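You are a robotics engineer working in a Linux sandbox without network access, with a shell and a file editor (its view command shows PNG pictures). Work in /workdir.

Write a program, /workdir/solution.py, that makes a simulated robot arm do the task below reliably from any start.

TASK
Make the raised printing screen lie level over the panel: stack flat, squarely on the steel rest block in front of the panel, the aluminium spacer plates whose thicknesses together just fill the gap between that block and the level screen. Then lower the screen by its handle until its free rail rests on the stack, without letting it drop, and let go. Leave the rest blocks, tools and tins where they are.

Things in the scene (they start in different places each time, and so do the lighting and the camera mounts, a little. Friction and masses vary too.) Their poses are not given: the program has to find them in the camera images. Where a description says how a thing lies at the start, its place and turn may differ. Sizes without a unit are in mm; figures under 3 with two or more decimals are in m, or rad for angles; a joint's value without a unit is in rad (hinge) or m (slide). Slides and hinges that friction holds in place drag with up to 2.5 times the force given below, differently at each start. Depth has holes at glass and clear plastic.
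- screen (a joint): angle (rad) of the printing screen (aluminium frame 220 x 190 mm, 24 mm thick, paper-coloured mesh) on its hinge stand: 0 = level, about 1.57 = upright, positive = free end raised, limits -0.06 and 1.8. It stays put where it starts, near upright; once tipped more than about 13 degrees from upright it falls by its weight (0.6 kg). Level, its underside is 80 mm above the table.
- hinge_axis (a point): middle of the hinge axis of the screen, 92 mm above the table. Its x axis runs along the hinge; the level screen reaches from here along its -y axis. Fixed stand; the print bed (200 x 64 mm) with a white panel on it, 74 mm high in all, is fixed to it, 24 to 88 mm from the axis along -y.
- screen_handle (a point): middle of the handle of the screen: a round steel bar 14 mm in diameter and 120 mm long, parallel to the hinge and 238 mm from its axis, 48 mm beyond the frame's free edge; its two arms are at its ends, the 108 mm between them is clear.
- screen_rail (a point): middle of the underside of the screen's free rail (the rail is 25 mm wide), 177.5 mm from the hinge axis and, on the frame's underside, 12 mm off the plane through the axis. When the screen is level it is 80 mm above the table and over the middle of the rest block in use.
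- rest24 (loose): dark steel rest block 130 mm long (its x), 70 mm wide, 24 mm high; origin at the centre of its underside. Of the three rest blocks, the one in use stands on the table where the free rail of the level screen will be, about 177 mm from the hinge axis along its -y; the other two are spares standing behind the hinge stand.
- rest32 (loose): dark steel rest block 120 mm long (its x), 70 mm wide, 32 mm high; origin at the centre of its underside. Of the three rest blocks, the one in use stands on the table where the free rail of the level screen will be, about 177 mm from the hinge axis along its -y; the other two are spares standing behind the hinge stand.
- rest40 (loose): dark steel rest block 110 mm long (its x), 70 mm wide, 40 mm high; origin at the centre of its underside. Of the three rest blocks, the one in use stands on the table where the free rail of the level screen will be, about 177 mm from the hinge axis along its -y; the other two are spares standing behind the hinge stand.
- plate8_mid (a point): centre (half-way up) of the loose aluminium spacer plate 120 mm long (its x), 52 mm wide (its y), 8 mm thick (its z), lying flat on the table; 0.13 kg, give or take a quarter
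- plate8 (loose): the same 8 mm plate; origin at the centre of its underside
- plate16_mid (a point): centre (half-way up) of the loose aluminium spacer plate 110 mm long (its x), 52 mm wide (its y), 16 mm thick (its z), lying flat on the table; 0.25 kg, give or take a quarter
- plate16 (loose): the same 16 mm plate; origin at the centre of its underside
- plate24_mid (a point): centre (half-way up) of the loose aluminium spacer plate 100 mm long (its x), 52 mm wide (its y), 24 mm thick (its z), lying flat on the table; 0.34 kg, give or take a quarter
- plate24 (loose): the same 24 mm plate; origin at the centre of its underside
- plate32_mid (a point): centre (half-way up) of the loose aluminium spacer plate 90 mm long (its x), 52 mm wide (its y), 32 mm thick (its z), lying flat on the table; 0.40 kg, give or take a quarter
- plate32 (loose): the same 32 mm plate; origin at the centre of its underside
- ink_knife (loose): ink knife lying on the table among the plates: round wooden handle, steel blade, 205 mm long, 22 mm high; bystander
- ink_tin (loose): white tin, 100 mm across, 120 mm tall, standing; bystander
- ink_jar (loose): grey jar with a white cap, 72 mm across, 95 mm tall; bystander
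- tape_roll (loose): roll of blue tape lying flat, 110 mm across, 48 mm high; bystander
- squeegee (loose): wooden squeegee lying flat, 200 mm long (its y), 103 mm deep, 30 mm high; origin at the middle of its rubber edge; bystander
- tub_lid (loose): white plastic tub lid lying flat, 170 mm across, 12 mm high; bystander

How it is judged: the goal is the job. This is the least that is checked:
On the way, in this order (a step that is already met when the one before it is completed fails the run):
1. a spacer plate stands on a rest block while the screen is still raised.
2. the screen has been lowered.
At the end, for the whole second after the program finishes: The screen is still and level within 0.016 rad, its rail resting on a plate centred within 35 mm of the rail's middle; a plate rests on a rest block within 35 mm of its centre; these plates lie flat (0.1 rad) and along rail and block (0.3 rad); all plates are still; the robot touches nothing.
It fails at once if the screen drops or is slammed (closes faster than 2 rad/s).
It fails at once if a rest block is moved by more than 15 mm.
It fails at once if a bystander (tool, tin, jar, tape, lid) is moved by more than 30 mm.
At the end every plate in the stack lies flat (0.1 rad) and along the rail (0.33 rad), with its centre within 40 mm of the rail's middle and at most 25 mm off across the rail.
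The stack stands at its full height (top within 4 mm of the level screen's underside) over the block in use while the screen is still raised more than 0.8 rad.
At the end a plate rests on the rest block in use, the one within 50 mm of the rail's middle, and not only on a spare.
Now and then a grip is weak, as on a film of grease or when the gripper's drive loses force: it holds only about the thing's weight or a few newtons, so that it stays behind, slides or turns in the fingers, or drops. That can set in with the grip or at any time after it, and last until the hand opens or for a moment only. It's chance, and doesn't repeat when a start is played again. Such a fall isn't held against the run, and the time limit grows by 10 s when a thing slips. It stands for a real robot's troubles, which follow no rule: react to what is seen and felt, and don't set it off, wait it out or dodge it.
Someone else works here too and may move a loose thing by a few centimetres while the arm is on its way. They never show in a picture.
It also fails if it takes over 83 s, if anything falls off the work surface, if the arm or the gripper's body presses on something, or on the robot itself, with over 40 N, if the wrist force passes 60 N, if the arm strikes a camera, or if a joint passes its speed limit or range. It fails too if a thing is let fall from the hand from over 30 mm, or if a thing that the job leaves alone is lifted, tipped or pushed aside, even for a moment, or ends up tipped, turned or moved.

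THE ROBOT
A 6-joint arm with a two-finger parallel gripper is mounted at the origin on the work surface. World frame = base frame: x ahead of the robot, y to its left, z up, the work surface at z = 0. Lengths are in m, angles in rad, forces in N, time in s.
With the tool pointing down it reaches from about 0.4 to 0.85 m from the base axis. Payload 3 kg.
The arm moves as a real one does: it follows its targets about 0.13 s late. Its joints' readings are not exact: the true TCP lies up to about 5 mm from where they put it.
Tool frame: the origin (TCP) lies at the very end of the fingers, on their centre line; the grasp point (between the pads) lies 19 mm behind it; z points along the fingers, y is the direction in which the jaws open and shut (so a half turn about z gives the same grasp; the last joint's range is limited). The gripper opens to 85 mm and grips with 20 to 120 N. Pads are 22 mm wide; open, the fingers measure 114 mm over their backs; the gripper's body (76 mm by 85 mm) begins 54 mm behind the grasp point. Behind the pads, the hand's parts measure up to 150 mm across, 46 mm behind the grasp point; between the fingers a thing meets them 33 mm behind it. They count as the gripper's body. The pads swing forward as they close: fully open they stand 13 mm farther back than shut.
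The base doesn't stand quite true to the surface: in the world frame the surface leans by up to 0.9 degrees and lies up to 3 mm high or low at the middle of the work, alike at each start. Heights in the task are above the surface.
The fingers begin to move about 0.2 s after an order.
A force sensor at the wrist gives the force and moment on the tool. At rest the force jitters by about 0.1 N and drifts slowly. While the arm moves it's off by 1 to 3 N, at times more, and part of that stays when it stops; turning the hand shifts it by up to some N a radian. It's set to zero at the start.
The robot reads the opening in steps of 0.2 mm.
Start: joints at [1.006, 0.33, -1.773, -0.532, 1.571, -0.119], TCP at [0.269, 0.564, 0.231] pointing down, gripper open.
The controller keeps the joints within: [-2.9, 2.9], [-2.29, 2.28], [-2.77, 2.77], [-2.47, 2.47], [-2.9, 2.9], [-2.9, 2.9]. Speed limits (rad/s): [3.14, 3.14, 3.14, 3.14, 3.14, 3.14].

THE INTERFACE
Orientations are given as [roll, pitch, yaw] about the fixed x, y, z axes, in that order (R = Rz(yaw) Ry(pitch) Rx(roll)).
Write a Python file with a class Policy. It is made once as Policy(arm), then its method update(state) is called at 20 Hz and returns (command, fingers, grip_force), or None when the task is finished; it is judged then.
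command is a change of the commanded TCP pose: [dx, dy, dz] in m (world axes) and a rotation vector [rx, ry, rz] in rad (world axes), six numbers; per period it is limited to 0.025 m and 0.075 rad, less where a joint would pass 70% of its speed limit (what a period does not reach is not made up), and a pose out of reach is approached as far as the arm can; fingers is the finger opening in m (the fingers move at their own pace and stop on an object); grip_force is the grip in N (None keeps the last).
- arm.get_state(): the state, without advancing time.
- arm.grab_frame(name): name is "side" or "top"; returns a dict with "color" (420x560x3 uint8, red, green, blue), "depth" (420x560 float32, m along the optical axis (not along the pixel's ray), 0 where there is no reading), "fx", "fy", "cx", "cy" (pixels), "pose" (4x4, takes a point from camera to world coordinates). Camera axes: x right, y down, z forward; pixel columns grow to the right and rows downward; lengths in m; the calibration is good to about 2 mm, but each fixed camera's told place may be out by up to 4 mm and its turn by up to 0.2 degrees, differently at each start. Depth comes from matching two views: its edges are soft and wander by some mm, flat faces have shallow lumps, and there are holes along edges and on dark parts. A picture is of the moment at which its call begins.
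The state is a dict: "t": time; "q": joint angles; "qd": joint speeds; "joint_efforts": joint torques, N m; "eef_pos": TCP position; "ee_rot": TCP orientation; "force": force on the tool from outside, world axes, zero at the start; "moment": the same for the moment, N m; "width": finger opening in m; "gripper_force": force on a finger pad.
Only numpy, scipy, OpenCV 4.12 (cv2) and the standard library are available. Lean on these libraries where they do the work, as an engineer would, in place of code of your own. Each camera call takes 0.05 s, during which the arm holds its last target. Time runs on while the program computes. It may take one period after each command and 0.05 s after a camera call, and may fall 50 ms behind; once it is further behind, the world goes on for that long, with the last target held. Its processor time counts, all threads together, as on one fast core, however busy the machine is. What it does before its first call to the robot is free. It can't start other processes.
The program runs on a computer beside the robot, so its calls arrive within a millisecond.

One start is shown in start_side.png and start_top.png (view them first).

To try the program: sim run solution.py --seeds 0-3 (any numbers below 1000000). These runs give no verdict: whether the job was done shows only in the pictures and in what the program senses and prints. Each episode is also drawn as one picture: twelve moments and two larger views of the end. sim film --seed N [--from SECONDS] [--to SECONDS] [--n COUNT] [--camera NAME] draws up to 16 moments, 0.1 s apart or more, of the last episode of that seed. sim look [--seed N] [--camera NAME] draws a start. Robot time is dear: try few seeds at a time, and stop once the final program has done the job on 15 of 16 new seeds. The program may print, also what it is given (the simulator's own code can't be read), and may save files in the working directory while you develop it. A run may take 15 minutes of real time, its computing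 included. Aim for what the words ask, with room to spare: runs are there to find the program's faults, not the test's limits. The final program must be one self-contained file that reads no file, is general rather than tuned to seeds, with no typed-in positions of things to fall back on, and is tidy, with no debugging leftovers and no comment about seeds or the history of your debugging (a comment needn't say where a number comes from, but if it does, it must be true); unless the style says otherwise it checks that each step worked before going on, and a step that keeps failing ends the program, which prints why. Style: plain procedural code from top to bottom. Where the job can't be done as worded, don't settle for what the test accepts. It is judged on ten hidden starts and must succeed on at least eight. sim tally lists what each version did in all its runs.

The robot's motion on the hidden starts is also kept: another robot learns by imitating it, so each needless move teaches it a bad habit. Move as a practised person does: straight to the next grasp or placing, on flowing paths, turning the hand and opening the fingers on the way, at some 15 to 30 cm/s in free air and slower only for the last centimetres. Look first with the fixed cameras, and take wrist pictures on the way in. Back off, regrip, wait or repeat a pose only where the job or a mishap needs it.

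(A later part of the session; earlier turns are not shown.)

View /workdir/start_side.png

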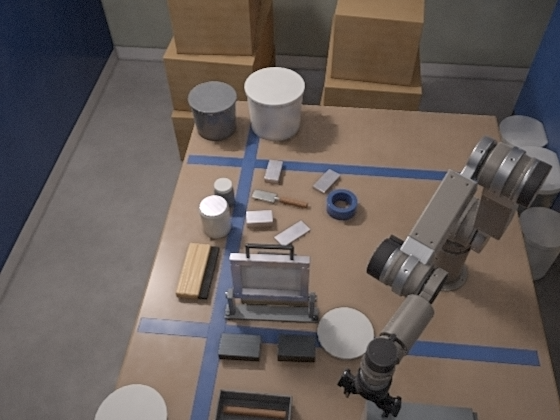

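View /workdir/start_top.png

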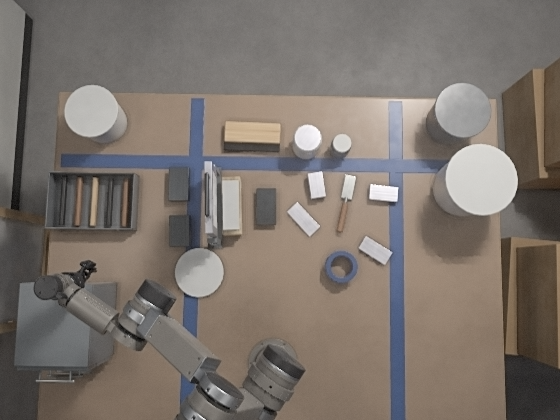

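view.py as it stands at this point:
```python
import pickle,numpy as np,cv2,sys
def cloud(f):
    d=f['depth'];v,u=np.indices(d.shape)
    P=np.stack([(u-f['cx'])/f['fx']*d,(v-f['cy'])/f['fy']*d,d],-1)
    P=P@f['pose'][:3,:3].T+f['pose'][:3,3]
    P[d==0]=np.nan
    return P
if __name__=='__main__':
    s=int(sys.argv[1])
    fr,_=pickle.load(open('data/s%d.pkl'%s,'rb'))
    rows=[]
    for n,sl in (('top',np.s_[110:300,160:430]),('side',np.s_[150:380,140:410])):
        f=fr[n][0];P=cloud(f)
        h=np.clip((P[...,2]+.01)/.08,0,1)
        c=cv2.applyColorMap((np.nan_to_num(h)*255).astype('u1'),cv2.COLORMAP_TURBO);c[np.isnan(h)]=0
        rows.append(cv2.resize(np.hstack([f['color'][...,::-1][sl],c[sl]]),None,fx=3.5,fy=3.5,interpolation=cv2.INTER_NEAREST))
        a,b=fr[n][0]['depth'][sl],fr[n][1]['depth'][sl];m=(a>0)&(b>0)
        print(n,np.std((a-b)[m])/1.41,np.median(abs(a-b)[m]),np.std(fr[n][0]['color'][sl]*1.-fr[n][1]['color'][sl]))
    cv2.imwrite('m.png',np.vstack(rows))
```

```bash
cd /workdir; cat > solution.py <<'E'
"""Stack spacer plates on the rest block, then lower the printing screen onto them.

Positions are (x, y, height above the table), in m. A hand pose is (x, y, height, yaw, tilt), where
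tilt leans the hand about the axis across its jaws. A screen pose is (x, y, yaw, angle) of its hinge.
Plates and blocks are named by their thickness in mm. The job reads from top to bottom in job().
"""
import itertools
from types import SimpleNamespace

import cv2
import numpy as np
from scipy.optimize import linear_sum_assignment
from scipy.spatial.transform import Rotation

cv2.setNumThreads(1)

# The things
PLATES = {8: (0.120, 0.052), 16: (0.110, 0.052), 24: (0.100, 0.052), 32: (0.090, 0.052)}
BLOCKS = {24: (0.130, 0.070), 32: (0.120, 0.070), 40: (0.110, 0.070)}
TINS = ((0.050, 0.120), (0.036, 0.095))  # radius, height
PLATE_WIDTH = 0.052
LEVEL_MM = 80
AXIS_HEIGHT = 0.092
HANDLE_RADIUS = 0.238
RAIL_RADIUS = 0.1775
BAR = 0.014
CORNERS = np.array([[0.5, 0.5], [-0.5, 0.5], [-0.5, -0.5], [0.5, -0.5]])
BED_RIM = np.array([(0.1, -0.024, 0.071), (0.1, -0.088, 0.071), (-0.1, -0.088, 0.071), (-0.1, -0.024, 0.071)])
FRAME_END = [(0.11, 0.19, 0.012), (-0.11, 0.19, 0.012), (-0.11, 0.19, -0.012), (0.11, 0.19, -0.012)]

# The cameras
WORK_MIDDLE = np.array([0.55, 0.0])
CELL = 0.003  # grid of the overhead maps
CLEAR_OUTLINE = 0.33  # least edge score of a plate that is really there

# The arm
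PERIOD = 0.05
SPEED = 0.28
ACCELERATION = 0.9
TURN_LEVER = 0.22  # a radian of turn counts as this much path
CARRY_GRIP = 45.0
LIGHT_GRIP = 20.0
HANDLE_DEPTH = 0.021  # the bar lies this far behind the finger ends
MAX_MISHAPS = 5


class Mishap(Exception):
    """A step did not work; looking again and redoing it may help."""


class GiveUp(Exception):
    """The job cannot be finished."""


# ---------------------------------------------------------------- geometry

def axes(yaw):
    """Rows: the x and y directions of something turned by yaw."""
    return np.array([[np.cos(yaw), np.sin(yaw)], [-np.sin(yaw), np.cos(yaw)]])


def half_wrap(angle):
    return (angle + np.pi / 2) % np.pi - np.pi / 2


def plane_z(plane, p):
    return (p[..., :2] - WORK_MIDDLE) @ plane[:2] + plane[2]


def placed(poses, local):
    """Local points put at each of several (x, y, yaw) poses."""
    c, s = np.cos(poses[:, 2:3]), np.sin(poses[:, 2:3])
    x, y, z = local[..., 0], local[..., 1], local[..., 2]
    return np.stack([poses[:, :1] + c * x - s * y, poses[:, 1:2] + s * x + c * y, z + 0 * c], axis=-1)


def on_screen(screens, local):
    """Points (along the hinge, out from it, off the screen's plane) at each of several screen poses."""
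    c, s = np.cos(screens[:, 3:4]), np.sin(screens[:, 3:4])
    x, r, n = np.array(local, float).T
    return placed(screens, np.stack([x + 0 * c, n * s - r * c, AXIS_HEIGHT + r * s + n * c], axis=-1))


def handle_at(screen, angle):
    return on_screen(np.r_[screen[:3], angle][None], [(0, HANDLE_RADIUS, 0)])[0, 0]


def face_points(box, share=1.0):
    """A grid of points over a box's top face, or over the middle share of it."""
    x, y = np.meshgrid(np.linspace(-0.5, 0.5, 21), np.linspace(-0.5, 0.5, 9))
    local = np.c_[x.ravel() * box.size[0] * share, y.ravel() * box.size[1] * share, np.full(x.size, box.top)]
    return placed(box.pose[None], local)[0]


def rectangle_gap(local, half_length, half_width):
    """Distance of points from a centred rectangle, negative inside."""
    out = abs(local) - (half_length, half_width)
    return np.linalg.norm(np.maximum(out, 0), axis=-1) + np.minimum(out.max(axis=-1), 0)


def box_gap(box, points):
    return rectangle_gap((points[..., :2] - box.pose[:2]) @ axes(box.pose[2]).T, *np.divide(box.size, 2))


# ---------------------------------------------------------------- pictures

def points_of(frame):
    depth = frame["depth"]
    v, u = np.indices(depth.shape, dtype=np.float32)
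    local = np.dstack([(u - frame["cx"]) / frame["fx"] * depth, (v - frame["cy"]) / frame["fy"] * depth, depth])
    return cv2.transform(local.astype(np.float32), frame["pose"][:3])


def fit_table(frame):
    """The table as one camera's depth shows it: two slopes and the height at the middle of the work."""
    p = points_of(frame)[::3, ::3].reshape(-1, 3)
    p = p[(abs(p[:, 2]) < 0.03) & (abs(p[:, 0] - 0.45) < 0.45) & (abs(p[:, 1]) < 0.7)]
    rows = np.c_[p[:, :2] - WORK_MIDDLE, np.ones(len(p))]
    keep = np.ones(len(p), bool)
    for _ in range(4):
        plane = np.linalg.lstsq(rows[keep], p[keep, 2], rcond=None)[0]
        keep = abs(p[:, 2] - rows @ plane) < 0.012
    return plane


def make_view(frame, camera, table):
    """Everything that the searches need of one picture."""
    red, green, blue = cv2.split(frame["color"].astype(np.float32))
    light = (red + green + blue) / 3 + 4
    warmth = (red - blue) / light
    points = points_of(frame)
    valid = (frame["depth"] > 0).astype(np.float32)
    weight = cv2.GaussianBlur(valid, (0, 0), 1.2)
    height = (points[..., 2] - plane_z(camera.plane, points)).astype(np.float32)
    height = cv2.GaussianBlur(height * valid, (0, 0), 1.2) / (weight + 1e-6)
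    height[weight < 0.3] = 1.0
    tones = cv2.GaussianBlur(np.dstack([np.log(light), 2 * warmth]), (0, 0), 0.6)
    slopes = np.dstack([cv2.Sobel(tones, cv2.CV_32F, dx, 1 - dx, scale=1 / 8) for dx in (1, 0)])
    warmth /= np.median(warmth[::3, ::3][abs(height[::3, ::3]) < 0.01])  # bare table 1, metal about 0.1
    to_world = np.eye(4)
    to_world[:2, 3] = camera.shift
    to_world[2] = table[0], table[1], 1, plane_z(table, np.zeros(2))
    lens = np.array([[frame["fx"], 0, frame["cx"]], [0, frame["fy"], frame["cy"]], [0, 0, 1]])
    return SimpleNamespace(matrix=lens @ np.linalg.inv(frame["pose"])[:3] @ to_world, light=light, warmth=warmth,
                           grey=np.clip(1.8 - abs(warmth - 0.1) / 0.3, 0, 1), height=height, slopes=slopes,
                           spots=points[..., :2] - camera.shift)


def look(bot, name):
    return make_view(bot.arm.grab_frame(name), bot.cameras[name], bot.table)


def project(view, p):
    q = p @ view.matrix[:, :3].T + view.matrix[:, 3]
    return (q[..., :2] / q[..., 2:]).astype(np.float32)


def sample(image, uv):
    values = cv2.remap(image, np.ascontiguousarray(uv.reshape(len(uv), -1, 2)), None, cv2.INTER_LINEAR)
    return values.reshape(uv.shape[:-1] + image.shape[2:])


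def heights_over(view, box, share):
    return sample(view.height, project(view, face_points(box, share)))


def find_patches(view, likeness, centre, reach, size, height, count, turns=18):
    """Rough poses of the rectangles at this height that best stand out in a 0-to-1 likeness image."""
    inner = tuple(int(s / CELL / 2) * 2 + 1 for s in size)
    outer = tuple(k + 8 for k in inner)
    share = np.prod(inner) / np.prod(outer)
    n = int((reach + size[0] / 2) / CELL) + 5
    found = []
    for yaw in np.arange(turns) * np.pi / turns:
        step = axes(yaw).T * CELL
        grid = np.vstack([np.c_[step, centre[:2] - step @ (n, n)], (0, 0, height), (0, 0, 1)])
        image = cv2.warpPerspective(likeness.astype(np.float32), view.matrix @ grid, (2 * n + 1, 2 * n + 1),
                                    flags=cv2.INTER_LINEAR | cv2.WARP_INVERSE_MAP)
        inside = cv2.blur(image, inner)
        score = inside - 0.6 * (cv2.blur(image, outer) - share * inside) / (1 - share)
        for v, u in np.argwhere((score == cv2.dilate(score, np.ones((9, 9)))) & (score > 0.3)):
            if np.hypot(u - n, v - n) * CELL < reach:
                found.append((score[v, u], np.r_[grid[:2] @ (u, v, 1), yaw]))
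    best = []
    for _, pose in sorted(found, key=lambda f: -f[0]):
        if len(best) < count and all(np.hypot(*(pose - other)[:2]) > 0.045 for other in best):
            best.append(pose)
    return best


def along_lines(view, corners, n):
    """Pixels along the legs of polylines, and the legs' normals in the picture."""
    uv = project(view, corners)
    legs = np.diff(uv, axis=1)[:, :, None]
    normals = legs[..., ::-1] * np.float32([1, -1]) / np.linalg.norm(legs, axis=-1, keepdims=True)
    return uv[:, :-1, None] + legs * np.linspace(0.1, 0.9, n, dtype=np.float32)[:, None], normals


def edge_score(view, corners, closed=True):
    """How well all the legs of each polyline lie on edges of the picture."""
    if closed:
        corners = np.concatenate([corners, corners[:, :1]], axis=1)
    uv, normals = along_lines(view, corners, 12)
    slopes = sample(view.slopes, uv)
    across = slopes[..., :2] * normals[..., :1] + slopes[..., 2:] * normals[..., 1:]
    strength = np.sqrt(np.hypot(across[..., 0], across[..., 1])).mean(axis=2)
    return np.exp(np.log(strength + 1e-3).mean(axis=1))


def climb(score, start, steps, rounds=11):
    """Pattern search for the best of a score that rates many guesses at once."""
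    moves = np.array(list(itertools.product((0, -1, 1), repeat=len(start))))
    best, steps = np.array(start, float), np.array(steps, float)
    for _ in range(rounds):
        scores = score(best + moves * steps)
        k = scores.argmax()
        best += moves[k] * steps
        steps *= 0.5 if k == 0 else 0.9
    return best, scores[k]


def fit_box(view, pose, size, top):
    """The box of this size and top height whose top face best fits the edges near a pose."""
    rim = np.c_[CORNERS * size, np.full(4, top)]
    spread = np.array(list(itertools.product((0, -0.004, 0.004, -0.008, 0.008), (0, -0.003, 0.003), (0, -0.06, 0.06))))
    starts = pose + np.c_[spread[:, :2] @ axes(pose[2]), spread[:, 2]]
    start = starts[edge_score(view, placed(starts, rim)).argmax()]
    pose, score = climb(lambda q: edge_score(view, placed(q, rim)), start, (0.002, 0.002, 0.03), 7)
    return SimpleNamespace(pose=pose, size=size, top=top, score=score)


# ---------------------------------------------------------------- finding the things

def find_stand_roughly(top, side):
    """The hinge's (x, y, yaw) from depth: it lies on that side of the print bed where the screen rises."""
    beds = find_patches(top, abs(top.height - 0.074) < 0.018, WORK_MIDDLE, 0.33, (0.2, 0.064), 0.074, 1)
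    if not beds:
        raise GiveUp("the print bed is not to be seen")
    bed = beds[0]
    tall = (side.spots[abs(side.height - 0.19) < 0.07] - bed[:2]) @ axes(bed[2]).T
    tall = tall[rectangle_gap(tall, 0.1, 0.13) < 0]
    if len(tall) < 50:
        raise GiveUp("the raised screen is not to be seen")
    yaw = bed[2] if np.median(tall[:, 1]) > 0 else bed[2] - np.pi
    yaw = np.arctan2(np.sin(yaw), np.cos(yaw))
    return np.r_[bed[:2] + 0.056 * axes(yaw)[1], yaw]


def find_block(top, side, stand):
    """The rest block in use. The spares are measured too, as no two blocks are alike."""
    likeness = top.grey * (abs(top.height - 0.032) < 0.025)
    back = axes(stand[2])[1]
    used = find_patches(top, likeness, stand[:2] - RAIL_RADIUS * back, 0.05, (0.11, 0.07), 0.032, 1)
    if not used:
        raise GiveUp("there is no rest block in front of the panel")
    spares = find_patches(top, likeness, stand[:2] + 0.16 * back, 0.14, (0.11, 0.07), 0.032, 2)
    fits, merit = [], []
    for k, pose in enumerate(used + spares):
        views = [top] if k == 0 else [top, side]  # the screen hides the block in use from the side
        boxes = [[fit_box(view, pose, size, mm / 1000) for view in views] for mm, size in BLOCKS.items()]
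        fits.append([pair[0] for pair in boxes])
        merit.append([sum(np.log(box.score) / 0.05 - ((np.median(heights_over(view, box, 0.6)) - box.top) / 0.005) ** 2
                          for view, box in zip(views, pair)) for pair in boxes])
    return fits[0][linear_sum_assignment(merit, maximize=True)[1][0]]


def find_plates(top, screen):
    """The plates lying on the table, told apart by their lengths."""
    likeness = top.grey * (abs(top.height - 0.015) < 0.035)
    centre = screen[:2] - 0.48 * axes(screen[2])[1]
    rows = [[fit_box(top, pose, size, mm / 1000) for mm, size in PLATES.items()]
            for pose in find_patches(top, likeness, centre, 0.36, (0.095, PLATE_WIDTH), 0.02, 9)]
    kept, taken = [], []
    for row in sorted(rows, key=lambda row: -max(box.score for box in row)):
        best = max(row, key=lambda box: box.score)
        if all(box_gap(other, best.pose) > 0.02 for other in taken):
            kept.append(row)
            taken.append(best)
    if not kept:
        raise GiveUp("no spacer plate is to be seen")
    pairs = zip(*linear_sum_assignment([[box.score for box in row] for row in kept], maximize=True))
    return {list(PLATES)[j]: kept[i][j] for i, j in pairs if kept[i][j].score > CLEAR_OUTLINE}


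def screen_score(view, screens):
    """Edges of the frame's free end, and the dark line of the handle."""
    uv, normals = along_lines(view, on_screen(screens, [(0.06, HANDLE_RADIUS, 0), (-0.06, HANDLE_RADIUS, 0)]), 16)
    tone = [np.log(sample(view.light, uv + k * normals) + 1).mean(axis=(1, 2)) for k in (-4, -1.5, 0, 1.5, 4)]
    darkness = (tone[0] + tone[4]) / 2 - sum(tone[1:4]) / 3
    return edge_score(view, on_screen(screens, FRAME_END)) + 0.25 * darkness


def fit_screen(top, side, block, stand):
    """The screen's pose, searched for around the hinge that would put its rail on the block."""
    def score(screens):
        bed = edge_score(top, placed(screens, BED_RIM), closed=False)
        return bed + screen_score(top, screens) + screen_score(side, screens)

    yaw = stand[2] + half_wrap(block.pose[2] - stand[2])
    offsets = np.arange(-0.008, 0.009, 0.004)
    grid = np.array(list(itertools.product(offsets, RAIL_RADIUS + offsets, np.arange(1.35, 1.81, 0.015))))
    guesses = np.c_[block.pose[:2] + grid[:, :2] @ axes(yaw), np.full(len(grid), yaw), grid[:, 2]]
    fits = [climb(score, guess, (0.002, 0.002, 0.02, 0.01)) for guess in guesses[np.argsort(-score(guesses))[:3]]]
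    return max(fits, key=lambda fit: fit[1])[0]


def find_tins(top):
    """Points round the rims of the tin and the jar."""
    turn = np.linspace(0, 2 * np.pi, 32, endpoint=False)
    circle = np.c_[np.cos(turn), np.sin(turn)]
    rims = [np.empty((0, 3))]
    for radius, height in TINS:
        for pose in find_patches(top, abs(top.height - height) < 0.012, WORK_MIDDLE + (0.1, -0.2), 0.35,
                                 (1.4 * radius, 1.4 * radius), height, 1, turns=1):
            def score(q):
                lid = q[:, None, :2] + q[:, None, 2:] * circle[::2]
                return edge_score(top, np.dstack([lid, np.full(lid.shape[:2], height)]))
            lid = climb(score, np.r_[pose[:2], radius - 0.002], (0.003, 0.003, 0.001))[0]
            rims.append(np.c_[lid[:2] + radius * circle, np.full(len(circle), height)])
    return np.vstack(rims)


def find_clutter(top, plates):
    """Points (x, y, height) on whatever lies about, the plates apart."""
    flat = ((top.grey > 0.6) | (top.warmth > 1.5)).astype(np.uint8)  # steel and wood too low for the depth
    flat = cv2.morphologyEx(flat, cv2.MORPH_OPEN, np.ones((4, 4), np.uint8), anchor=(1, 1)) > 0
    there = (flat | (top.height > 0.025)) & (top.height > -0.03) & (top.height < 0.135)
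    points = np.c_[top.spots[there], np.maximum(top.height[there], 0.022)]
    points = points[np.linalg.norm(points[:, :2] - WORK_MIDDLE, axis=1) < 0.7]
    for plate in plates.values():
        points = points[box_gap(plate, points) > 0.011]
    return np.vstack([points, find_tins(top)])


def survey(bot):
    """Calibrate on the table and find everything, before the arm moves."""
    frames = {name: bot.arm.grab_frame(name) for name in ("top", "side")}
    bot.cameras = {name: SimpleNamespace(plane=fit_table(frame), shift=np.zeros(2)) for name, frame in frames.items()}
    # Depth gives the table's lean well, but its height less well than the base's mounting does.
    bot.table = np.r_[np.mean([camera.plane[:2] for camera in bot.cameras.values()], axis=0), 0.0]
    top, side = (make_view(frames[name], bot.cameras[name], bot.table) for name in frames)
    stand = find_stand_roughly(top, side)
    plates = find_plates(top, stand)

    # The cameras disagree by some mm about where the plates are: meet in the middle.
    seen = [(fit_box(side, fit_box(side, p.pose, p.size, p.top).pose, p.size, p.top), p) for p in plates.values()]
    misses = [(a.pose - b.pose)[:2] for a, b in seen if a.score > CLEAR_OUTLINE]
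    miss = np.median(misses, axis=0) if misses else np.zeros(2)
    bot.cameras["top"].shift, bot.cameras["side"].shift = -miss / 2, miss / 2
    for plate in plates.values():
        plate.pose[:2] += miss / 2
    top, side = (make_view(frames[name], bot.cameras[name], bot.table) for name in frames)

    block = find_block(top, side, stand)
    return SimpleNamespace(screen=fit_screen(top, side, block, stand), block=block, plates=plates,
                           clutter=find_clutter(top, plates), stack=[])


def find_again(view, scene, mm, reach):
    """A plate, looked for around where it was last. None if it is not plainly to be seen."""
    plate = scene.plates[mm]
    others = [box for name, box in scene.plates.items() if name != mm and name not in scene.stack]
    likeness = view.grey * (abs(view.height - plate.top) < 0.03)
    starts = [plate.pose] + find_patches(view, likeness, plate.pose, reach, plate.size, plate.top, 3)
    fits = [fit_box(view, pose, plate.size, plate.top) for pose in starts]
    fits = [fit for fit in fits if fit.score > CLEAR_OUTLINE and all(box_gap(box, fit.pose) > 0 for box in others)
            and np.mean(sample(likeness, project(view, face_points(fit, 0.85)))) > 0.75]
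    return max(fits, key=lambda fit: fit.score, default=None)


def stack_top(scene):
    return scene.block.top + sum(scene.stack) / 1000


def sits_squarely(scene, plate):
    off = axes(scene.block.pose[2]) @ (plate.pose - scene.block.pose)[:2]
    return abs(off[0]) < 0.02 and abs(off[1]) < 0.014 and abs(half_wrap(plate.pose[2] - scene.block.pose[2])) < 0.12


def check_stack(bot, scene):
    """Raise a mishap if the plate last put down is seen to be amiss. Returns whether it was in sight."""
    top = look(bot, "top")
    mm = scene.stack[-1]
    plate = scene.plates[mm]
    if np.mean(heights_over(top, plate, 1.0) > plate.top + 0.04) > 0.1:
        return False
    seen = find_again(top, scene, mm, 0.04)
    if seen is None or not sits_squarely(scene, seen):
        scene.stack.pop()
        raise Mishap(f"the {mm} mm plate does not sit squarely on the block")
    return True


def find_stray(top, scene, mm):
    """A plate that may have fallen: anywhere about, and perhaps on top of something."""
    size, thickness = PLATES[mm], mm / 1000
    others = [box for name, box in scene.plates.items() if name != mm and name not in scene.stack]
    dark = 1.35 * np.percentile(sample(top.light, project(top, face_points(scene.block, 0.9))), 15)
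    likeness = top.grey * (top.height < 0.11)
    middle = (scene.plates[mm].pose + scene.block.pose) / 2
    reach = np.hypot(*(middle - scene.block.pose)[:2]) + 0.15
    starts = (find_patches(top, likeness, middle, reach, size, thickness, 10)
              + find_patches(top, likeness * (top.light > dark), scene.block.pose, 0.1, size, stack_top(scene) + thickness, 2))
    fits = []
    for pose in starts:
        fit = fit_box(top, pose, size, thickness)
        height = np.median(heights_over(top, fit, 0.6))
        if box_gap(scene.block, fit.pose) < 0 and height > stack_top(scene) + thickness - 0.008:
            height = stack_top(scene) + thickness
        elif height < thickness + 0.008:
            height = thickness
        ground = np.r_[fit.pose[:2], thickness]
        sight = np.cross(*(top.matrix[:2, :3] - np.outer(project(top, ground), top.matrix[2, :3])))
        start = np.r_[ground[:2] + sight[:2] / sight[2] * (height - thickness), fit.pose[2]]
        fits += [fit_box(top, p, size, height) for p in (start, pose)]
    fits = [fit for fit in fits if fit.score > 0.85 * CLEAR_OUTLINE and fit.top < 0.11
            and all(box_gap(box, fit.pose) > 0 or fit.top > box.top + 0.006 for box in others)
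            and (box_gap(scene.block, fit.pose) > 0 or fit.top > stack_top(scene) + 0.005)
            and ((fit.pose[:2] - scene.screen[:2]) @ axes(scene.screen[2])[1]) < -0.1]
    return max(fits, key=lambda fit: fit.score, default=None)


# ---------------------------------------------------------------- planning

def pads_back(opening):
    """How far the finger ends stand behind the TCP at an opening."""
    return 0.013 * (opening / 0.085) ** 2.7


def obstacles(scene, mm):
    return np.vstack([scene.clutter] + [face_points(box) for name, box in scene.plates.items() if name != mm])


def plan_grasp(scene, mm):
    """Where along a plate to grip it, and how wide to open, to leave the most room all round."""
    plate = scene.plates[mm]
    tips = plate.top - 0.75 * mm / 1000
    points = obstacles(scene, mm)
    points = points[(box_gap(plate, points) < 0.09) & (points[:, 2] > tips - 0.003)]
    local = (points[:, :2] - plate.pose[:2]) @ axes(plate.pose[2]).T
    options = []
    for shift, opening in itertools.product(np.arange(-5, 6) * 0.005, (0.082, 0.076, 0.070, 0.065)):
        offset = local - (shift, 0)
        fingers = rectangle_gap(offset, 0.011, opening / 2 + 0.0145)
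        links = rectangle_gap(offset[points[:, 2] > tips + 0.04], 0.02, 0.075)
        body = rectangle_gap(offset[points[:, 2] > tips + 0.065], 0.038, 0.043)
        room = np.r_[fingers, links, body, (opening - PLATE_WIDTH) / 2].min()
        options.append(SimpleNamespace(shift=shift, opening=opening, room=room, merit=room - 0.15 * abs(shift),
                                       height=tips - pads_back(PLATE_WIDTH)))
    return max(options, key=lambda option: option.merit)


def choose_plates(scene):
    """The plates that fill the gap that is left, longest first: few, thick and easy to get at."""
    gap = LEVEL_MM - round(stack_top(scene) * 1000)
    free = sorted(set(scene.plates) - set(scene.stack))
    room = {mm: plan_grasp(scene, mm).room for mm in free}
    sets = [list(c) for n in (1, 2, 3) for c in itertools.combinations(free, n) if sum(c) == gap]
    if not sets:
        raise GiveUp(f"the plates in sight do not add up to the gap of {gap} mm")
    return max(sets, key=lambda c: min([0.008] + [room[mm] for mm in c]) - 0.004 * len(c) - 0.003 * (8 in c))


def travel_height(scene, mm, start, end):
    """A height for the finger ends at which they, and a plate in them, pass over everything on the way."""
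    points = obstacles(scene, mm)
    points = points[((points[:, :2] - scene.screen[:2]) @ axes(scene.screen[2])[1]) < -0.125]
    way = np.linspace(start[:2], end[:2], 12)
    near = np.linalg.norm(points[:, None, :2] - way, axis=2).min(axis=1) < 0.09
    return points[near, 2].max(initial=0.03) + 0.03


def past_screen(scene, start, end):
    """Waypoints (x, y, height) over the raised screen, if it stands between two places."""
    handle = handle_at(scene.screen, scene.screen[3])
    back = axes(scene.screen[2])[1]
    before, after = (start[:2] - handle[:2]) @ back, (end[:2] - handle[:2]) @ back
    if before * after > 0:
        return []
    crossing = start[:2] + (end[:2] - start[:2]) * before / (before - after)
    crossing *= max(1.0, 0.47 / np.linalg.norm(crossing))  # the arm cannot fold much closer to its base
    heading = (end[:2] - start[:2]) / abs(before - after)
    return [np.r_[crossing + k * heading, handle[2] + 0.045] for k in (-min(0.06, abs(before) / 2), 0.06)]


def hand_yaw(yaw, start, end, place):
    """Of the hand's yaws that suit a grasp at a place, the one with the least turning on the way."""
    options = half_wrap(yaw) + np.pi * np.array([-1, 0, 1])
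    options = options[abs(np.arctan2(place[1], place[0]) - options) < 2.5]
    return options[np.argmin(abs(options - start) + abs(options - end))]


# ---------------------------------------------------------------- moving

def hand_position(bot):
    p = bot.state["eef_pos"]
    return np.r_[p[:2], p[2] - plane_z(bot.table, p)]


def step(bot, pose):
    """Command a hand pose for one period."""
    position = np.r_[pose[:2], pose[2] + plane_z(bot.table, pose)]
    lean = Rotation.from_rotvec([bot.table[1], -bot.table[0], 0])
    rotation = lean * Rotation.from_euler("xz", [np.pi + pose[4], pose[3]])
    move, turn = position - bot.position, (rotation * bot.rotation.inv()).as_rotvec()
    move *= min(1.0, 0.0249 / (np.linalg.norm(move) + 1e-9))
    turn *= min(1.0, 0.0749 / (np.linalg.norm(turn) + 1e-9))
    bot.position, bot.rotation = bot.position + move, Rotation.from_rotvec(turn) * bot.rotation
    bot.pose = np.array(pose, float)
    yield np.r_[move, turn], bot.fingers, bot.grip


def rounded_path(points, radius):
    """Closely spaced points along a polyline with its corners rounded."""
    points = points[np.r_[True, np.linalg.norm(np.diff(points, axis=0), axis=1) > 1e-5]]
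    u = np.linspace(0, 1, 16)[:, None]
    curve = [points[:1]]
    for a, b, c in zip(points, points[1:], points[2:]):
        into, out = (b + (p - b) * min(0.5, radius / np.linalg.norm(p - b)) for p in (a, c))
        curve.append((1 - u) ** 2 * into + 2 * u * (1 - u) * b + u ** 2 * out)
    curve = np.vstack(curve + [points[-1:]])
    run = np.r_[0, np.cumsum(np.linalg.norm(np.diff(curve, axis=0), axis=1))]
    even = np.linspace(0, run[-1], int(run[-1] / 0.001) + 3)
    return np.column_stack([np.interp(even, run, column) for column in curve.T]), even


def travel(bot, waypoints, finish=(), watch=None, radius=0.07):
    """Flow through hand poses, on from the present motion.

    finish lists (distance from the end, speed limit within it). watch(distance left) is called every
    period; if it returns something, the move breaks off and returns that.
    """
    scale = np.array([1, 1, 1, TURN_LEVER, TURN_LEVER])
    lead = bot.pose + bot.velocity * 0.1
    path, run = rounded_path(np.vstack([bot.pose, lead, waypoints]) * scale, radius)
    if run[-1] < 1e-4:
        return None
    ds = run[1]
    bend = np.r_[0, np.linalg.norm(np.diff(path, 2, axis=0), axis=1), 0] / ds ** 2
    speed = np.minimum(SPEED, np.sqrt(1.3 * ACCELERATION / (bend + 1e-6)))
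    for distance, limit in finish:
        speed[run >= run[-1] - distance] = np.minimum(speed, limit)[run >= run[-1] - distance]
    speed[0], speed[-1] = np.linalg.norm(bot.velocity * scale), 0
    gain = 2 * ACCELERATION * run
    square = np.minimum.accumulate(speed ** 2 - gain) + gain
    square = np.minimum.accumulate((square + gain)[::-1])[::-1] - gain
    speed = np.sqrt(np.maximum(square, 0))
    times = np.r_[0, np.cumsum(2 * ds / (speed[1:] + speed[:-1] + 1e-6))]

    clock = 0.0
    while clock < times[-1]:
        verdict = watch(run[-1] - np.interp(clock, times, run)) if watch else None
        if verdict:
            return verdict
        elapsed = PERIOD + np.clip(bot.arm.get_state()["t"] - bot.state["t"], 0, 0.035)  # pictures take time
        clock += elapsed
        pose = np.array([np.interp(clock, times, column) for column in path.T]) / scale
        bot.velocity = (pose - bot.pose) / elapsed
        yield from step(bot, pose)
    bot.velocity = np.zeros(5)
    return None


def turning(bot, places, yaw, first=0, last=-1):
    """Hand poses at the places, upright, turning to a yaw between two of them (0 is where the hand is)."""
    places = np.vstack([bot.pose[:3], places])
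    run = np.r_[0, np.cumsum(np.linalg.norm(np.diff(places, axis=0), axis=1) + 1e-6)]
    yaws = np.interp(run, run[[first, last]], [bot.pose[3], yaw])
    return np.c_[places, yaws, np.zeros(len(places))][1:]


def stop_pressing(bot):
    """Take the target back to just above where the hand is."""
    bot.velocity = np.zeros(5)
    yield from step(bot, np.r_[bot.pose[:2], hand_position(bot)[2] + 0.0006, bot.pose[3:]])


def close_fingers(bot, grip):
    """Shut the fingers until they stop on something, and return the opening."""
    bot.fingers, bot.grip = 0.0, grip
    widths = []
    while len(widths) < 30 and not (len(widths) > 6 and widths[-2] - widths[-1] < 0.0005):
        yield from step(bot, bot.pose)
        widths.append(bot.state["width"])
    return widths[-1]


def open_fingers(bot, opening):
    """Start opening, and return as soon as the fingers are free."""
    bot.fingers = opening
    free = min(bot.state["width"] + 0.005, opening - 0.002)
    for _ in range(20):
        if bot.state["width"] > free:
            break
        yield from step(bot, bot.pose)


def feeler(bot, within, force):
    """A test of whether the hand, in the last stretch of a move, is pushed up by more than a force."""
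    readings = []

    def pressed(left):
        if left > within:
            return False
        readings.append(bot.state["force"][2])
        return readings[-1] - np.median(readings[:8]) > force
    return pressed


# ---------------------------------------------------------------- the steps of the job

def reach_plate(bot, scene, mm):
    """Bring the open fingers down round a plate, following it if it is moved meanwhile."""
    unchecked = bool(scene.stack)
    next_look = 0.0

    def watch(left):
        nonlocal unchecked, next_look
        if pressed(left):
            return "blocked"
        now = bot.state["t"]
        if bot.pose[2] > scene.plates[mm].top + 0.03:
            bot.fingers = grasp.opening
        if not 0.035 < left < 0.22 or now < next_look:
            return None
        next_look = now + 0.19
        if unchecked and left < 0.11:
            unchecked = False
            check_stack(bot, scene)
            return None
        seen = find_again(look(bot, "side"), scene, mm, 0.07)
        if seen and (np.hypot(*(seen.pose - plate.pose)[:2]) > 0.007 or abs(half_wrap(seen.pose[2] - plate.pose[2])) > 0.12):
            scene.plates[mm] = seen
            return "moved"
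        return None

    for _ in range(4):
        plate, grasp = scene.plates[mm], plan_grasp(scene, mm)
        if grasp.room < 0:
            raise GiveUp(f"there is no room for the fingers beside the {mm} mm plate")
        spot = plate.pose[:2] + grasp.shift * axes(plate.pose[2])[0]
        yaw = hand_yaw(plate.pose[2], bot.pose[3], half_wrap(scene.block.pose[2]), spot)
        places = past_screen(scene, bot.pose, spot)
        height = travel_height(scene, mm, spot if places else bot.pose, spot)
        far = np.hypot(*(bot.pose[:2] - spot)) > 0.075
        hover = max(height, plate.top + 0.1) if far else max(bot.pose[2], plate.top + 0.035)
        rise = far and bot.pose[2] < height + 0.02
        if rise:
            places = [np.r_[bot.pose[:2], height + 0.02]] + places
        places += [np.r_[spot, hover], np.r_[spot, grasp.height]]
        beside = plate.top + 0.004 - grasp.height - pads_back(grasp.opening)
        pressed = feeler(bot, beside + 0.02, 7.0)
        verdict = yield from travel(bot, turning(bot, places, yaw, int(rise), -2), [(max(beside, 0.004), 0.03)], watch, 0.05)
        if verdict == "blocked":
            yield from stop_pressing(bot)
            raise Mishap(f"the fingers landed on something at the {mm} mm plate")
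        if verdict is None:
            return grasp
        print(f"the {mm} mm plate has been moved: following it")
    raise Mishap(f"the {mm} mm plate will not keep still")


def carry_to_stack(bot, scene, mm, grasp):
    """Carry the gripped plate to the block, and set it down by feel."""
    plate, block = scene.plates[mm], scene.block
    yaw = half_wrap(block.pose[2])
    spot = block.pose[:2] + axes(yaw).T @ axes(bot.pose[3]) @ (bot.pose - np.r_[plate.pose, 0, 0])[:2]
    grip_height = grasp.height - (plate.top - mm / 1000)
    down = stack_top(scene) + grip_height
    height = max(travel_height(scene, mm, bot.pose, spot), stack_top(scene) + 0.03) + grip_height + 0.01
    places = [np.r_[bot.pose[:2], height], np.r_[spot, height], np.r_[spot, down - 0.005]]
    pressed = feeler(bot, 0.035, 7.0)

    def watch(left):
        if bot.state["width"] < PLATE_WIDTH - 0.006:
            return "lost"
        if left < 0.04:
            bot.grip = LIGHT_GRIP
        return pressed(left) and "down"

    verdict = yield from travel(bot, turning(bot, places, yaw, 1, -2), [(0.022, 0.04), (0.007, 0.008)], watch, 0.04)
    if verdict == "lost":
        raise Mishap(f"the {mm} mm plate slipped out of the fingers")
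    miss = hand_position(bot)[2] - down
    yield from stop_pressing(bot)
    yield from open_fingers(bot, 0.072)
    plate.pose, plate.top = block.pose.copy(), stack_top(scene) + mm / 1000
    if verdict is None or miss > 0.004:
        raise Mishap(f"the {mm} mm plate came down {miss * 1000:+.0f} mm from the height expected")
    scene.stack.append(mm)


def stack_plate(bot, scene, mm):
    grasp = yield from reach_plate(bot, scene, mm)
    width = yield from close_fingers(bot, CARRY_GRIP)
    if abs(width - PLATE_WIDTH) > 0.004:
        yield from open_fingers(bot, grasp.opening)
        raise Mishap(f"the fingers closed to {width * 1000:.0f} mm on the {mm} mm plate")
    yield from carry_to_stack(bot, scene, mm, grasp)


def holding_handle(screen, angle, give=(0.0, 0.0)):
    """The hand's pose on the handle. It leans half as far as the screen, so one finger carries the bar.

    give shifts it along the hinge and away from it.
    """
    across, back = axes(screen[2])
    yaw, tilt = half_wrap(screen[2]), (np.pi / 2 - angle) / 2
    bar = on_screen(np.r_[screen[:3], angle][None], [(give[0], HANDLE_RADIUS + give[1], 0)])[0, 0]
    pointing = np.r_[back * np.sin(tilt), -np.cos(tilt)]
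    return np.r_[bar + HANDLE_DEPTH * pointing, yaw, tilt * np.cos(yaw - screen[2])]


def take_handle(bot, scene):
    """Go up to the handle, checking the finished stack on the way, and grip it."""
    screen = scene.screen
    goal = holding_handle(screen, screen[3])
    back = axes(screen[2])[1]
    above = goal + (0, 0, 0.065, 0, 0)
    waypoints = [above, goal]
    if bot.pose[2] < goal[2]:
        clear = max(bot.pose[2], stack_top(scene)) + 0.06
        waypoints[:0] = [np.r_[bot.pose[:2], clear, bot.pose[3:]], above - np.r_[0.1 * back, 0, 0, 0]]
    pressed = feeler(bot, 0.045, 7.0)
    checked = False

    def watch(left):
        nonlocal checked
        if bot.pose[2] > stack_top(scene) + 0.05:
            bot.fingers = 0.05
        if not checked and left < 0.05:
            checked = check_stack(bot, scene)
        return pressed(left)

    if (yield from travel(bot, waypoints, [(0.03, 0.07)], watch, 0.05)):
        yield from stop_pressing(bot)
        raise Mishap("the fingers landed on the handle")
    width = yield from close_fingers(bot, LIGHT_GRIP)
    if abs(width - BAR) > 0.004:
        yield from open_fingers(bot, 0.05)
        raise Mishap(f"the fingers closed to {width * 1000:.0f} mm on the handle")


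def lower_screen(bot, scene, unloaded):
    """Swing the handle down, giving way to forces across its arc, until the rail is felt to land."""
    screen = scene.screen
    across, back = axes(screen[2])
    angle, rate, give = screen[3], 0.0, np.zeros(2)
    pressed = feeler(bot, 0.09, 5.0)
    while not pressed(angle):
        if angle < -0.06:
            raise GiveUp("the rail did not meet the stack")
        if bot.state["width"] < BAR - 0.007:
            raise GiveUp("the handle slipped out of the fingers")
        force = bot.state["force"] - unloaded
        strain = np.array([force[:2] @ across, force @ np.r_[-back * np.cos(angle), np.sin(angle)]])
        give += np.clip(0.0004 * (strain - np.clip(strain, -4, 4)), -0.012, 0.012) * PERIOD
        rate = min(rate + 1.8 * PERIOD, 0.7, np.sqrt(0.05 ** 2 + 2 * 0.9 * max(angle - 0.05, 0)))
        angle -= rate * PERIOD
        yield from step(bot, holding_handle(screen, angle, give))
    yield from step(bot, holding_handle(screen, angle + 0.008, give))
    return angle


def let_go(bot):
    """Open the fingers and draw them straight back off the handle."""
    yield from open_fingers(bot, 0.036)
    pointing = bot.rotation.apply([0, 0, 1])
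    yield from travel(bot, [bot.pose - np.r_[0.07 * pointing, 0, 0]])


def look_again(bot, scene, mm):
    """After a mishap: lift the arm out of the top camera's way, and find the plate in question again."""
    handle = handle_at(scene.screen, scene.screen[3])
    lookout = handle + (0, 0, 0.06)
    places = [lookout]
    if np.hypot(*(bot.pose - np.r_[handle, 0, 0])[:2]) > 0.06:
        places[:0] = [np.r_[bot.pose[:2], max(bot.pose[2] + 0.02, 0.15)],
                      lookout - np.r_[0.1 * axes(scene.screen[2])[1], 0]]
    yield from travel(bot, turning(bot, places, half_wrap(scene.screen[2]), min(1, len(places) - 1)))
    for _ in range(3):
        yield from step(bot, bot.pose)
    top = look(bot, "top")
    seen = find_stray(top, scene, mm)
    if seen is None:
        print(f"the {mm} mm plate is not to be found")
        del scene.plates[mm]
        return
    scene.plates[mm] = seen
    if sits_squarely(scene, seen) and abs(seen.top - stack_top(scene) - mm / 1000) < 0.001:
        scene.stack.append(mm)


def job(bot):
    scene = survey(bot)
    bot.pose = np.r_[hand_position(bot), bot.state["ee_rot"][2], 0.0]
    print(f"the rest block is {scene.block.top * 1000:.0f} mm high; stacking plates {choose_plates(scene)}")

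    mishaps = 0
    while True:
        stacked = list(scene.stack)
        mm = choose_plates(scene)[0] if round(stack_top(scene) * 1000) < LEVEL_MM else None
        try:
            if mm is None:
                yield from take_handle(bot, scene)
                break
            yield from stack_plate(bot, scene, mm)
        except Mishap as mishap:
            print(mishap)
            mishaps += 1
            if mishaps > MAX_MISHAPS:
                raise GiveUp("too many steps have failed")
            yield from look_again(bot, scene, stacked[-1] if stacked != scene.stack else mm)

    angle = yield from lower_screen(bot, scene, bot.state["force"])
    yield from let_go(bot)
    print(f"the rail landed with the screen at {angle:.3f} rad")


class Policy:
    def __init__(self, arm):
        state = arm.get_state()
        self.bot = SimpleNamespace(arm=arm, state=state, position=np.array(state["eef_pos"]),
                                   rotation=Rotation.from_euler("xyz", state["ee_rot"]),
                                   velocity=np.zeros(5), fingers=0.085, grip=CARRY_GRIP)
        self.steps = job(self.bot)

    def update(self, state):
        self.bot.state = state
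        try:
            return next(self.steps, None)
        except GiveUp as reason:
            print(f"stopping: {reason}")
            return None
E
cat > t4.py <<'E'
from solution import *
import solution as S,pickle,time,glob,re,sys
np.set_printoptions(precision=1,suppress=True,linewidth=220)
class Arm:
    def __init__(s,fr): s.fr=fr
    def grab_frame(s,n): return s.fr[n][0]
lsa=S.linear_sum_assignment
def spy(m,maximize):
    m=np.array(m);r=lsa(m,maximize=True);best=m[r].sum()
    alt=[]
    for i,j in zip(*r):
        k=m.copy();k[i,j]=-1e3;alt.append(best-k[lsa(k,maximize=True)].sum())
    info.append((len(m),np.round(alt[0] if m.shape[1]==3 else min(alt),2).item()))
    if m.shape[1]==3: info.append(m[0]-m[0].max())
    return r
S.linear_sum_assignment=spy
ims=[]
seeds=sorted(int(re.findall(r'\d+',f)[0]) for f in glob.glob('data/s*.pkl'))
if len(sys.argv)>1: seeds=[int(a) for a in sys.argv[1:]]
for s in seeds:
    fr,_=pickle.load(open('data/s%d.pkl'%s,'rb'));bot=SimpleNamespace(arm=Arm(fr));info=[]
    t=time.process_time();sc=survey(bot);t=time.process_time()-t
    e=axes(sc.screen[2])@(sc.block.pose-sc.screen[:3])[:2]+(0,RAIL_RADIUS)
    G={m:plan_grasp(sc,m) for m in sorted(sc.plates)}
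    print(s,'%.2fs'%t,int(sc.block.top*1000),choose_plates(sc),*info,'th %.2f'%sc.screen[3],e*1000,'%.3f'%half_wrap(sc.block.pose[2]-sc.screen[2]),bot.cameras['side'].shift*2000,
      ' '.join('%d:%.2f/%.0f/%.0f/%.0f'%(m,sc.plates[m].score,g.shift*1e3,g.opening*1e3,g.room*1e3) for m,g in G.items()))
    v=look(bot,'top');im=cv2.resize(fr['top'][0]['color'][120:280,170:430,::-1],None,fx=2.5,fy=2.5,interpolation=cv2.INTER_CUBIC)
    px=lambda P:((project(v,P)-[170,120]+.5)*2.5-.5).round().astype('i4')
    for p in px(sc.clutter[::2]): cv2.circle(im,tuple(p),0,(255,255,0))
    for P in [on_screen(sc.screen[None],FRAME_END)[0],on_screen(sc.screen[None],[(.06,.238,0),(-.06,.238,0)])[0],placed(sc.screen[None],BED_RIM)[0]]+[placed(b.pose[None],np.c_[CORNERS*b.size,[b.top]*4])[0] for b in [sc.block,*sc.plates.values()]]:
        cv2.polylines(im,[px(P)],True,(0,0,255))
    cv2.putText(im,str(s),(3,20),0,.7,(0,255,255),2);ims.append(im)
ims=ims[-12:]
while len(ims)%3: ims.append(ims[0]*0)
cv2.imwrite('m.png',np.vstack([np.hstack(ims[i:i+3]) for i in range(0,len(ims),3)]))
E
python3 t4.py
```

View /workdir/m.png

```text
0 0.30s 32 [16, 32] (6, 0.18000000715255737) (3, 9.15999984741211) [-2.3  0.  -5.1] th 1.48 [ 3.6 -0.6] -0.039 [-7.6  2. ] 8:0.49/10/82/15 16:0.54/0/82/15 24:0.55/0/82/15 32:0.52/0/82/15
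1 0.32s 24 [24, 32] (6, 0.14000000059604645) (3, 10.710000038146973) [  0.   -4.9 -17.9] th 1.58 [ 1.3 -5.5] 0.061 [ 1.5 -8.4] 8:0.48/25/65/0 16:0.49/0/82/15 24:0.54/0/82/15 32:0.54/0/82/15
2 0.29s 40 [16, 24] (7, 0.09000000357627869) (3, 12.390000343322754) [-16.3  -5.3   0. ] th 1.56 [-1.1 -4.9] -0.001 [3.7 7.7] 8:0.46/0/82/15 16:0.48/0/82/15 24:0.55/0/82/15 32:0.55/0/82/15
3 0.27s 24 [24, 32] (6, 0.03999999910593033) (3, 4.480000019073486) [  0.   -4.9 -17.2] th 1.66 [-4.6 -6.9] 0.006 [-0.6  0. ] 8:0.42/-20/82/0 16:0.50/0/82/15 24:0.51/0/82/15 32:0.58/0/82/15
4 0.29s 24 [24, 32] (6, 0.12999999523162842) (3, 10.109999656677246) [  0.   -7.9 -22.5] th 1.58 [ 2.5 -4.4] -0.018 [4.5 6.8] 8:0.48/0/82/15 16:0.53/0/82/15 24:0.54/0/82/15 32:0.59/0/82/15
5 0.27s 32 [16, 32] (6, 0.07999999821186066) (3, 6.28000020980835) [-1.8  0.  -7.9] th 1.68 [-4.9  3.5] 0.009 [3.4 2. ] 8:0.43/0/82/15 16:0.59/0/82/15 24:0.51/0/82/15 32:0.57/-5/82/15
6 0.29s 40 [16, 24] (6, 0.11999999731779099) (3, 13.880000114440918) [-12.8  -4.6   0. ] th 1.59 [ 8.9 -2.4] 0.017 [1.6 4.3] 8:0.46/0/82/15 16:0.51/0/82/15 24:0.50/0/82/15 32:0.53/0/82/-7
7 0.29s 40 [16, 24] (6, 0.1599999964237213) (3, 13.970000267028809) [-18.1  -6.5   0. ] th 1.61 [ 0.1 -2.4] 0.024 [2.3 1.8] 8:0.49/0/82/15 16:0.54/0/82/15 24:0.49/0/82/15 32:0.58/0/82/15
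8 0.28s 40 [16, 24] (6, 0.1599999964237213) (3, 11.279999732971191) [-6.6 -2.2  0. ] th 1.54 [ 3.6 -3.8] -0.013 [-3.5 -5.8] 8:0.50/0/76/12 16:0.53/0/82/15 24:0.58/0/82/15 32:0.54/0/82/15
9 0.29s 24 [24, 32] (6, 0.14000000059604645) (3, 11.199999809265137) [  0.   -6.  -18.1] th 1.51 [ 3.2 -2.3] 0.031 [-3.2  9.9] 8:0.48/0/82/15 16:0.48/0/82/15 24:0.51/-15/82/15 32:0.50/0/82/15
10 0.32s 40 [8, 32] (6, 0.1599999964237213) (3, 15.34000015258789) [-10.   -2.3   0. ] th 1.58 [ 1.  -6.4] 0.030 [-0.9  7.2] 8:0.49/0/82/15 16:0.58/0/82/15 24:0.53/-20/82/-7 32:0.62/0/82/15
14 0.29s 40 [16, 24] (7, 0.14000000059604645) (3, 13.239999771118164) [-6.8 -2.1  0. ] th 1.55 [ 5.4 -3.9] 0.026 [ 4.9 -3.5] 8:0.55/0/82/15 16:0.51/0/82/15 24:0.56/5/82/13 32:0.55/0/82/15
18 0.29s 32 [16, 32] (6, 0.12999999523162842) (3, 8.649999618530273) [-2.2  0.  -4.5] th 1.66 [ 8.6 -0.4] 0.023 [-0.5  6.2] 8:0.46/0/82/15 16:0.54/-25/82/8 24:0.51/0/82/15 32:0.58/-25/82/6
20 0.28s 40 [16, 24] (6, 0.12999999523162842) (3, 7.179999828338623) [-3.6  0.  -3.1] th 1.53 [12.4  0.8] 0.000 [5.6 0.6] 8:0.46/0/82/15 16:0.50/0/82/15 24:0.53/0/70/9 32:0.50/0/82/15
28 0.28s 40 [8, 32] (6, 0.14000000059604645) (3, 11.479999542236328) [-9.6 -2.9  0. ] th 1.62 [-3.3 -0.5] 0.011 [ 1.8 -2.7] 8:0.49/0/82/15 16:0.58/-10/82/2 24:0.52/0/82/15 32:0.62/0/82/15
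33 0.29s 40 [16, 24] (6, 0.11999999731779099) (3, 11.779999732971191) [-6.5 -0.8  0. ] th 1.67 [ 0.9 -5.7] 0.036 [-3.2  4.3] 8:0.44/0/82/15 16:0.47/0/82/14 24:0.54/0/82/15 32:0.53/0/82/13
34 0.31s 24 [24, 32] (7, 0.1599999964237213) (3, 5.420000076293945) [ 0.  -0.9 -9.1] th 1.54 [ 2.6 -2.3] 0.060 [-6.   2.5] 8:0.53/15/82/15 16:0.55/0/82/15 24:0.58/0/82/15 32:0.52/0/82/15
37 0.30s 32 [16, 32] (6, 0.11999999731779099) (3, 8.25) [-1.6  0.  -6.5] th 1.68 [-4.2 -4.2] 0.025 [ 0.8 -2.4] 8:0.47/0/82/15 16:0.58/-25/82/-9 24:0.57/-5/82/15 32:0.51/0/82/15
```

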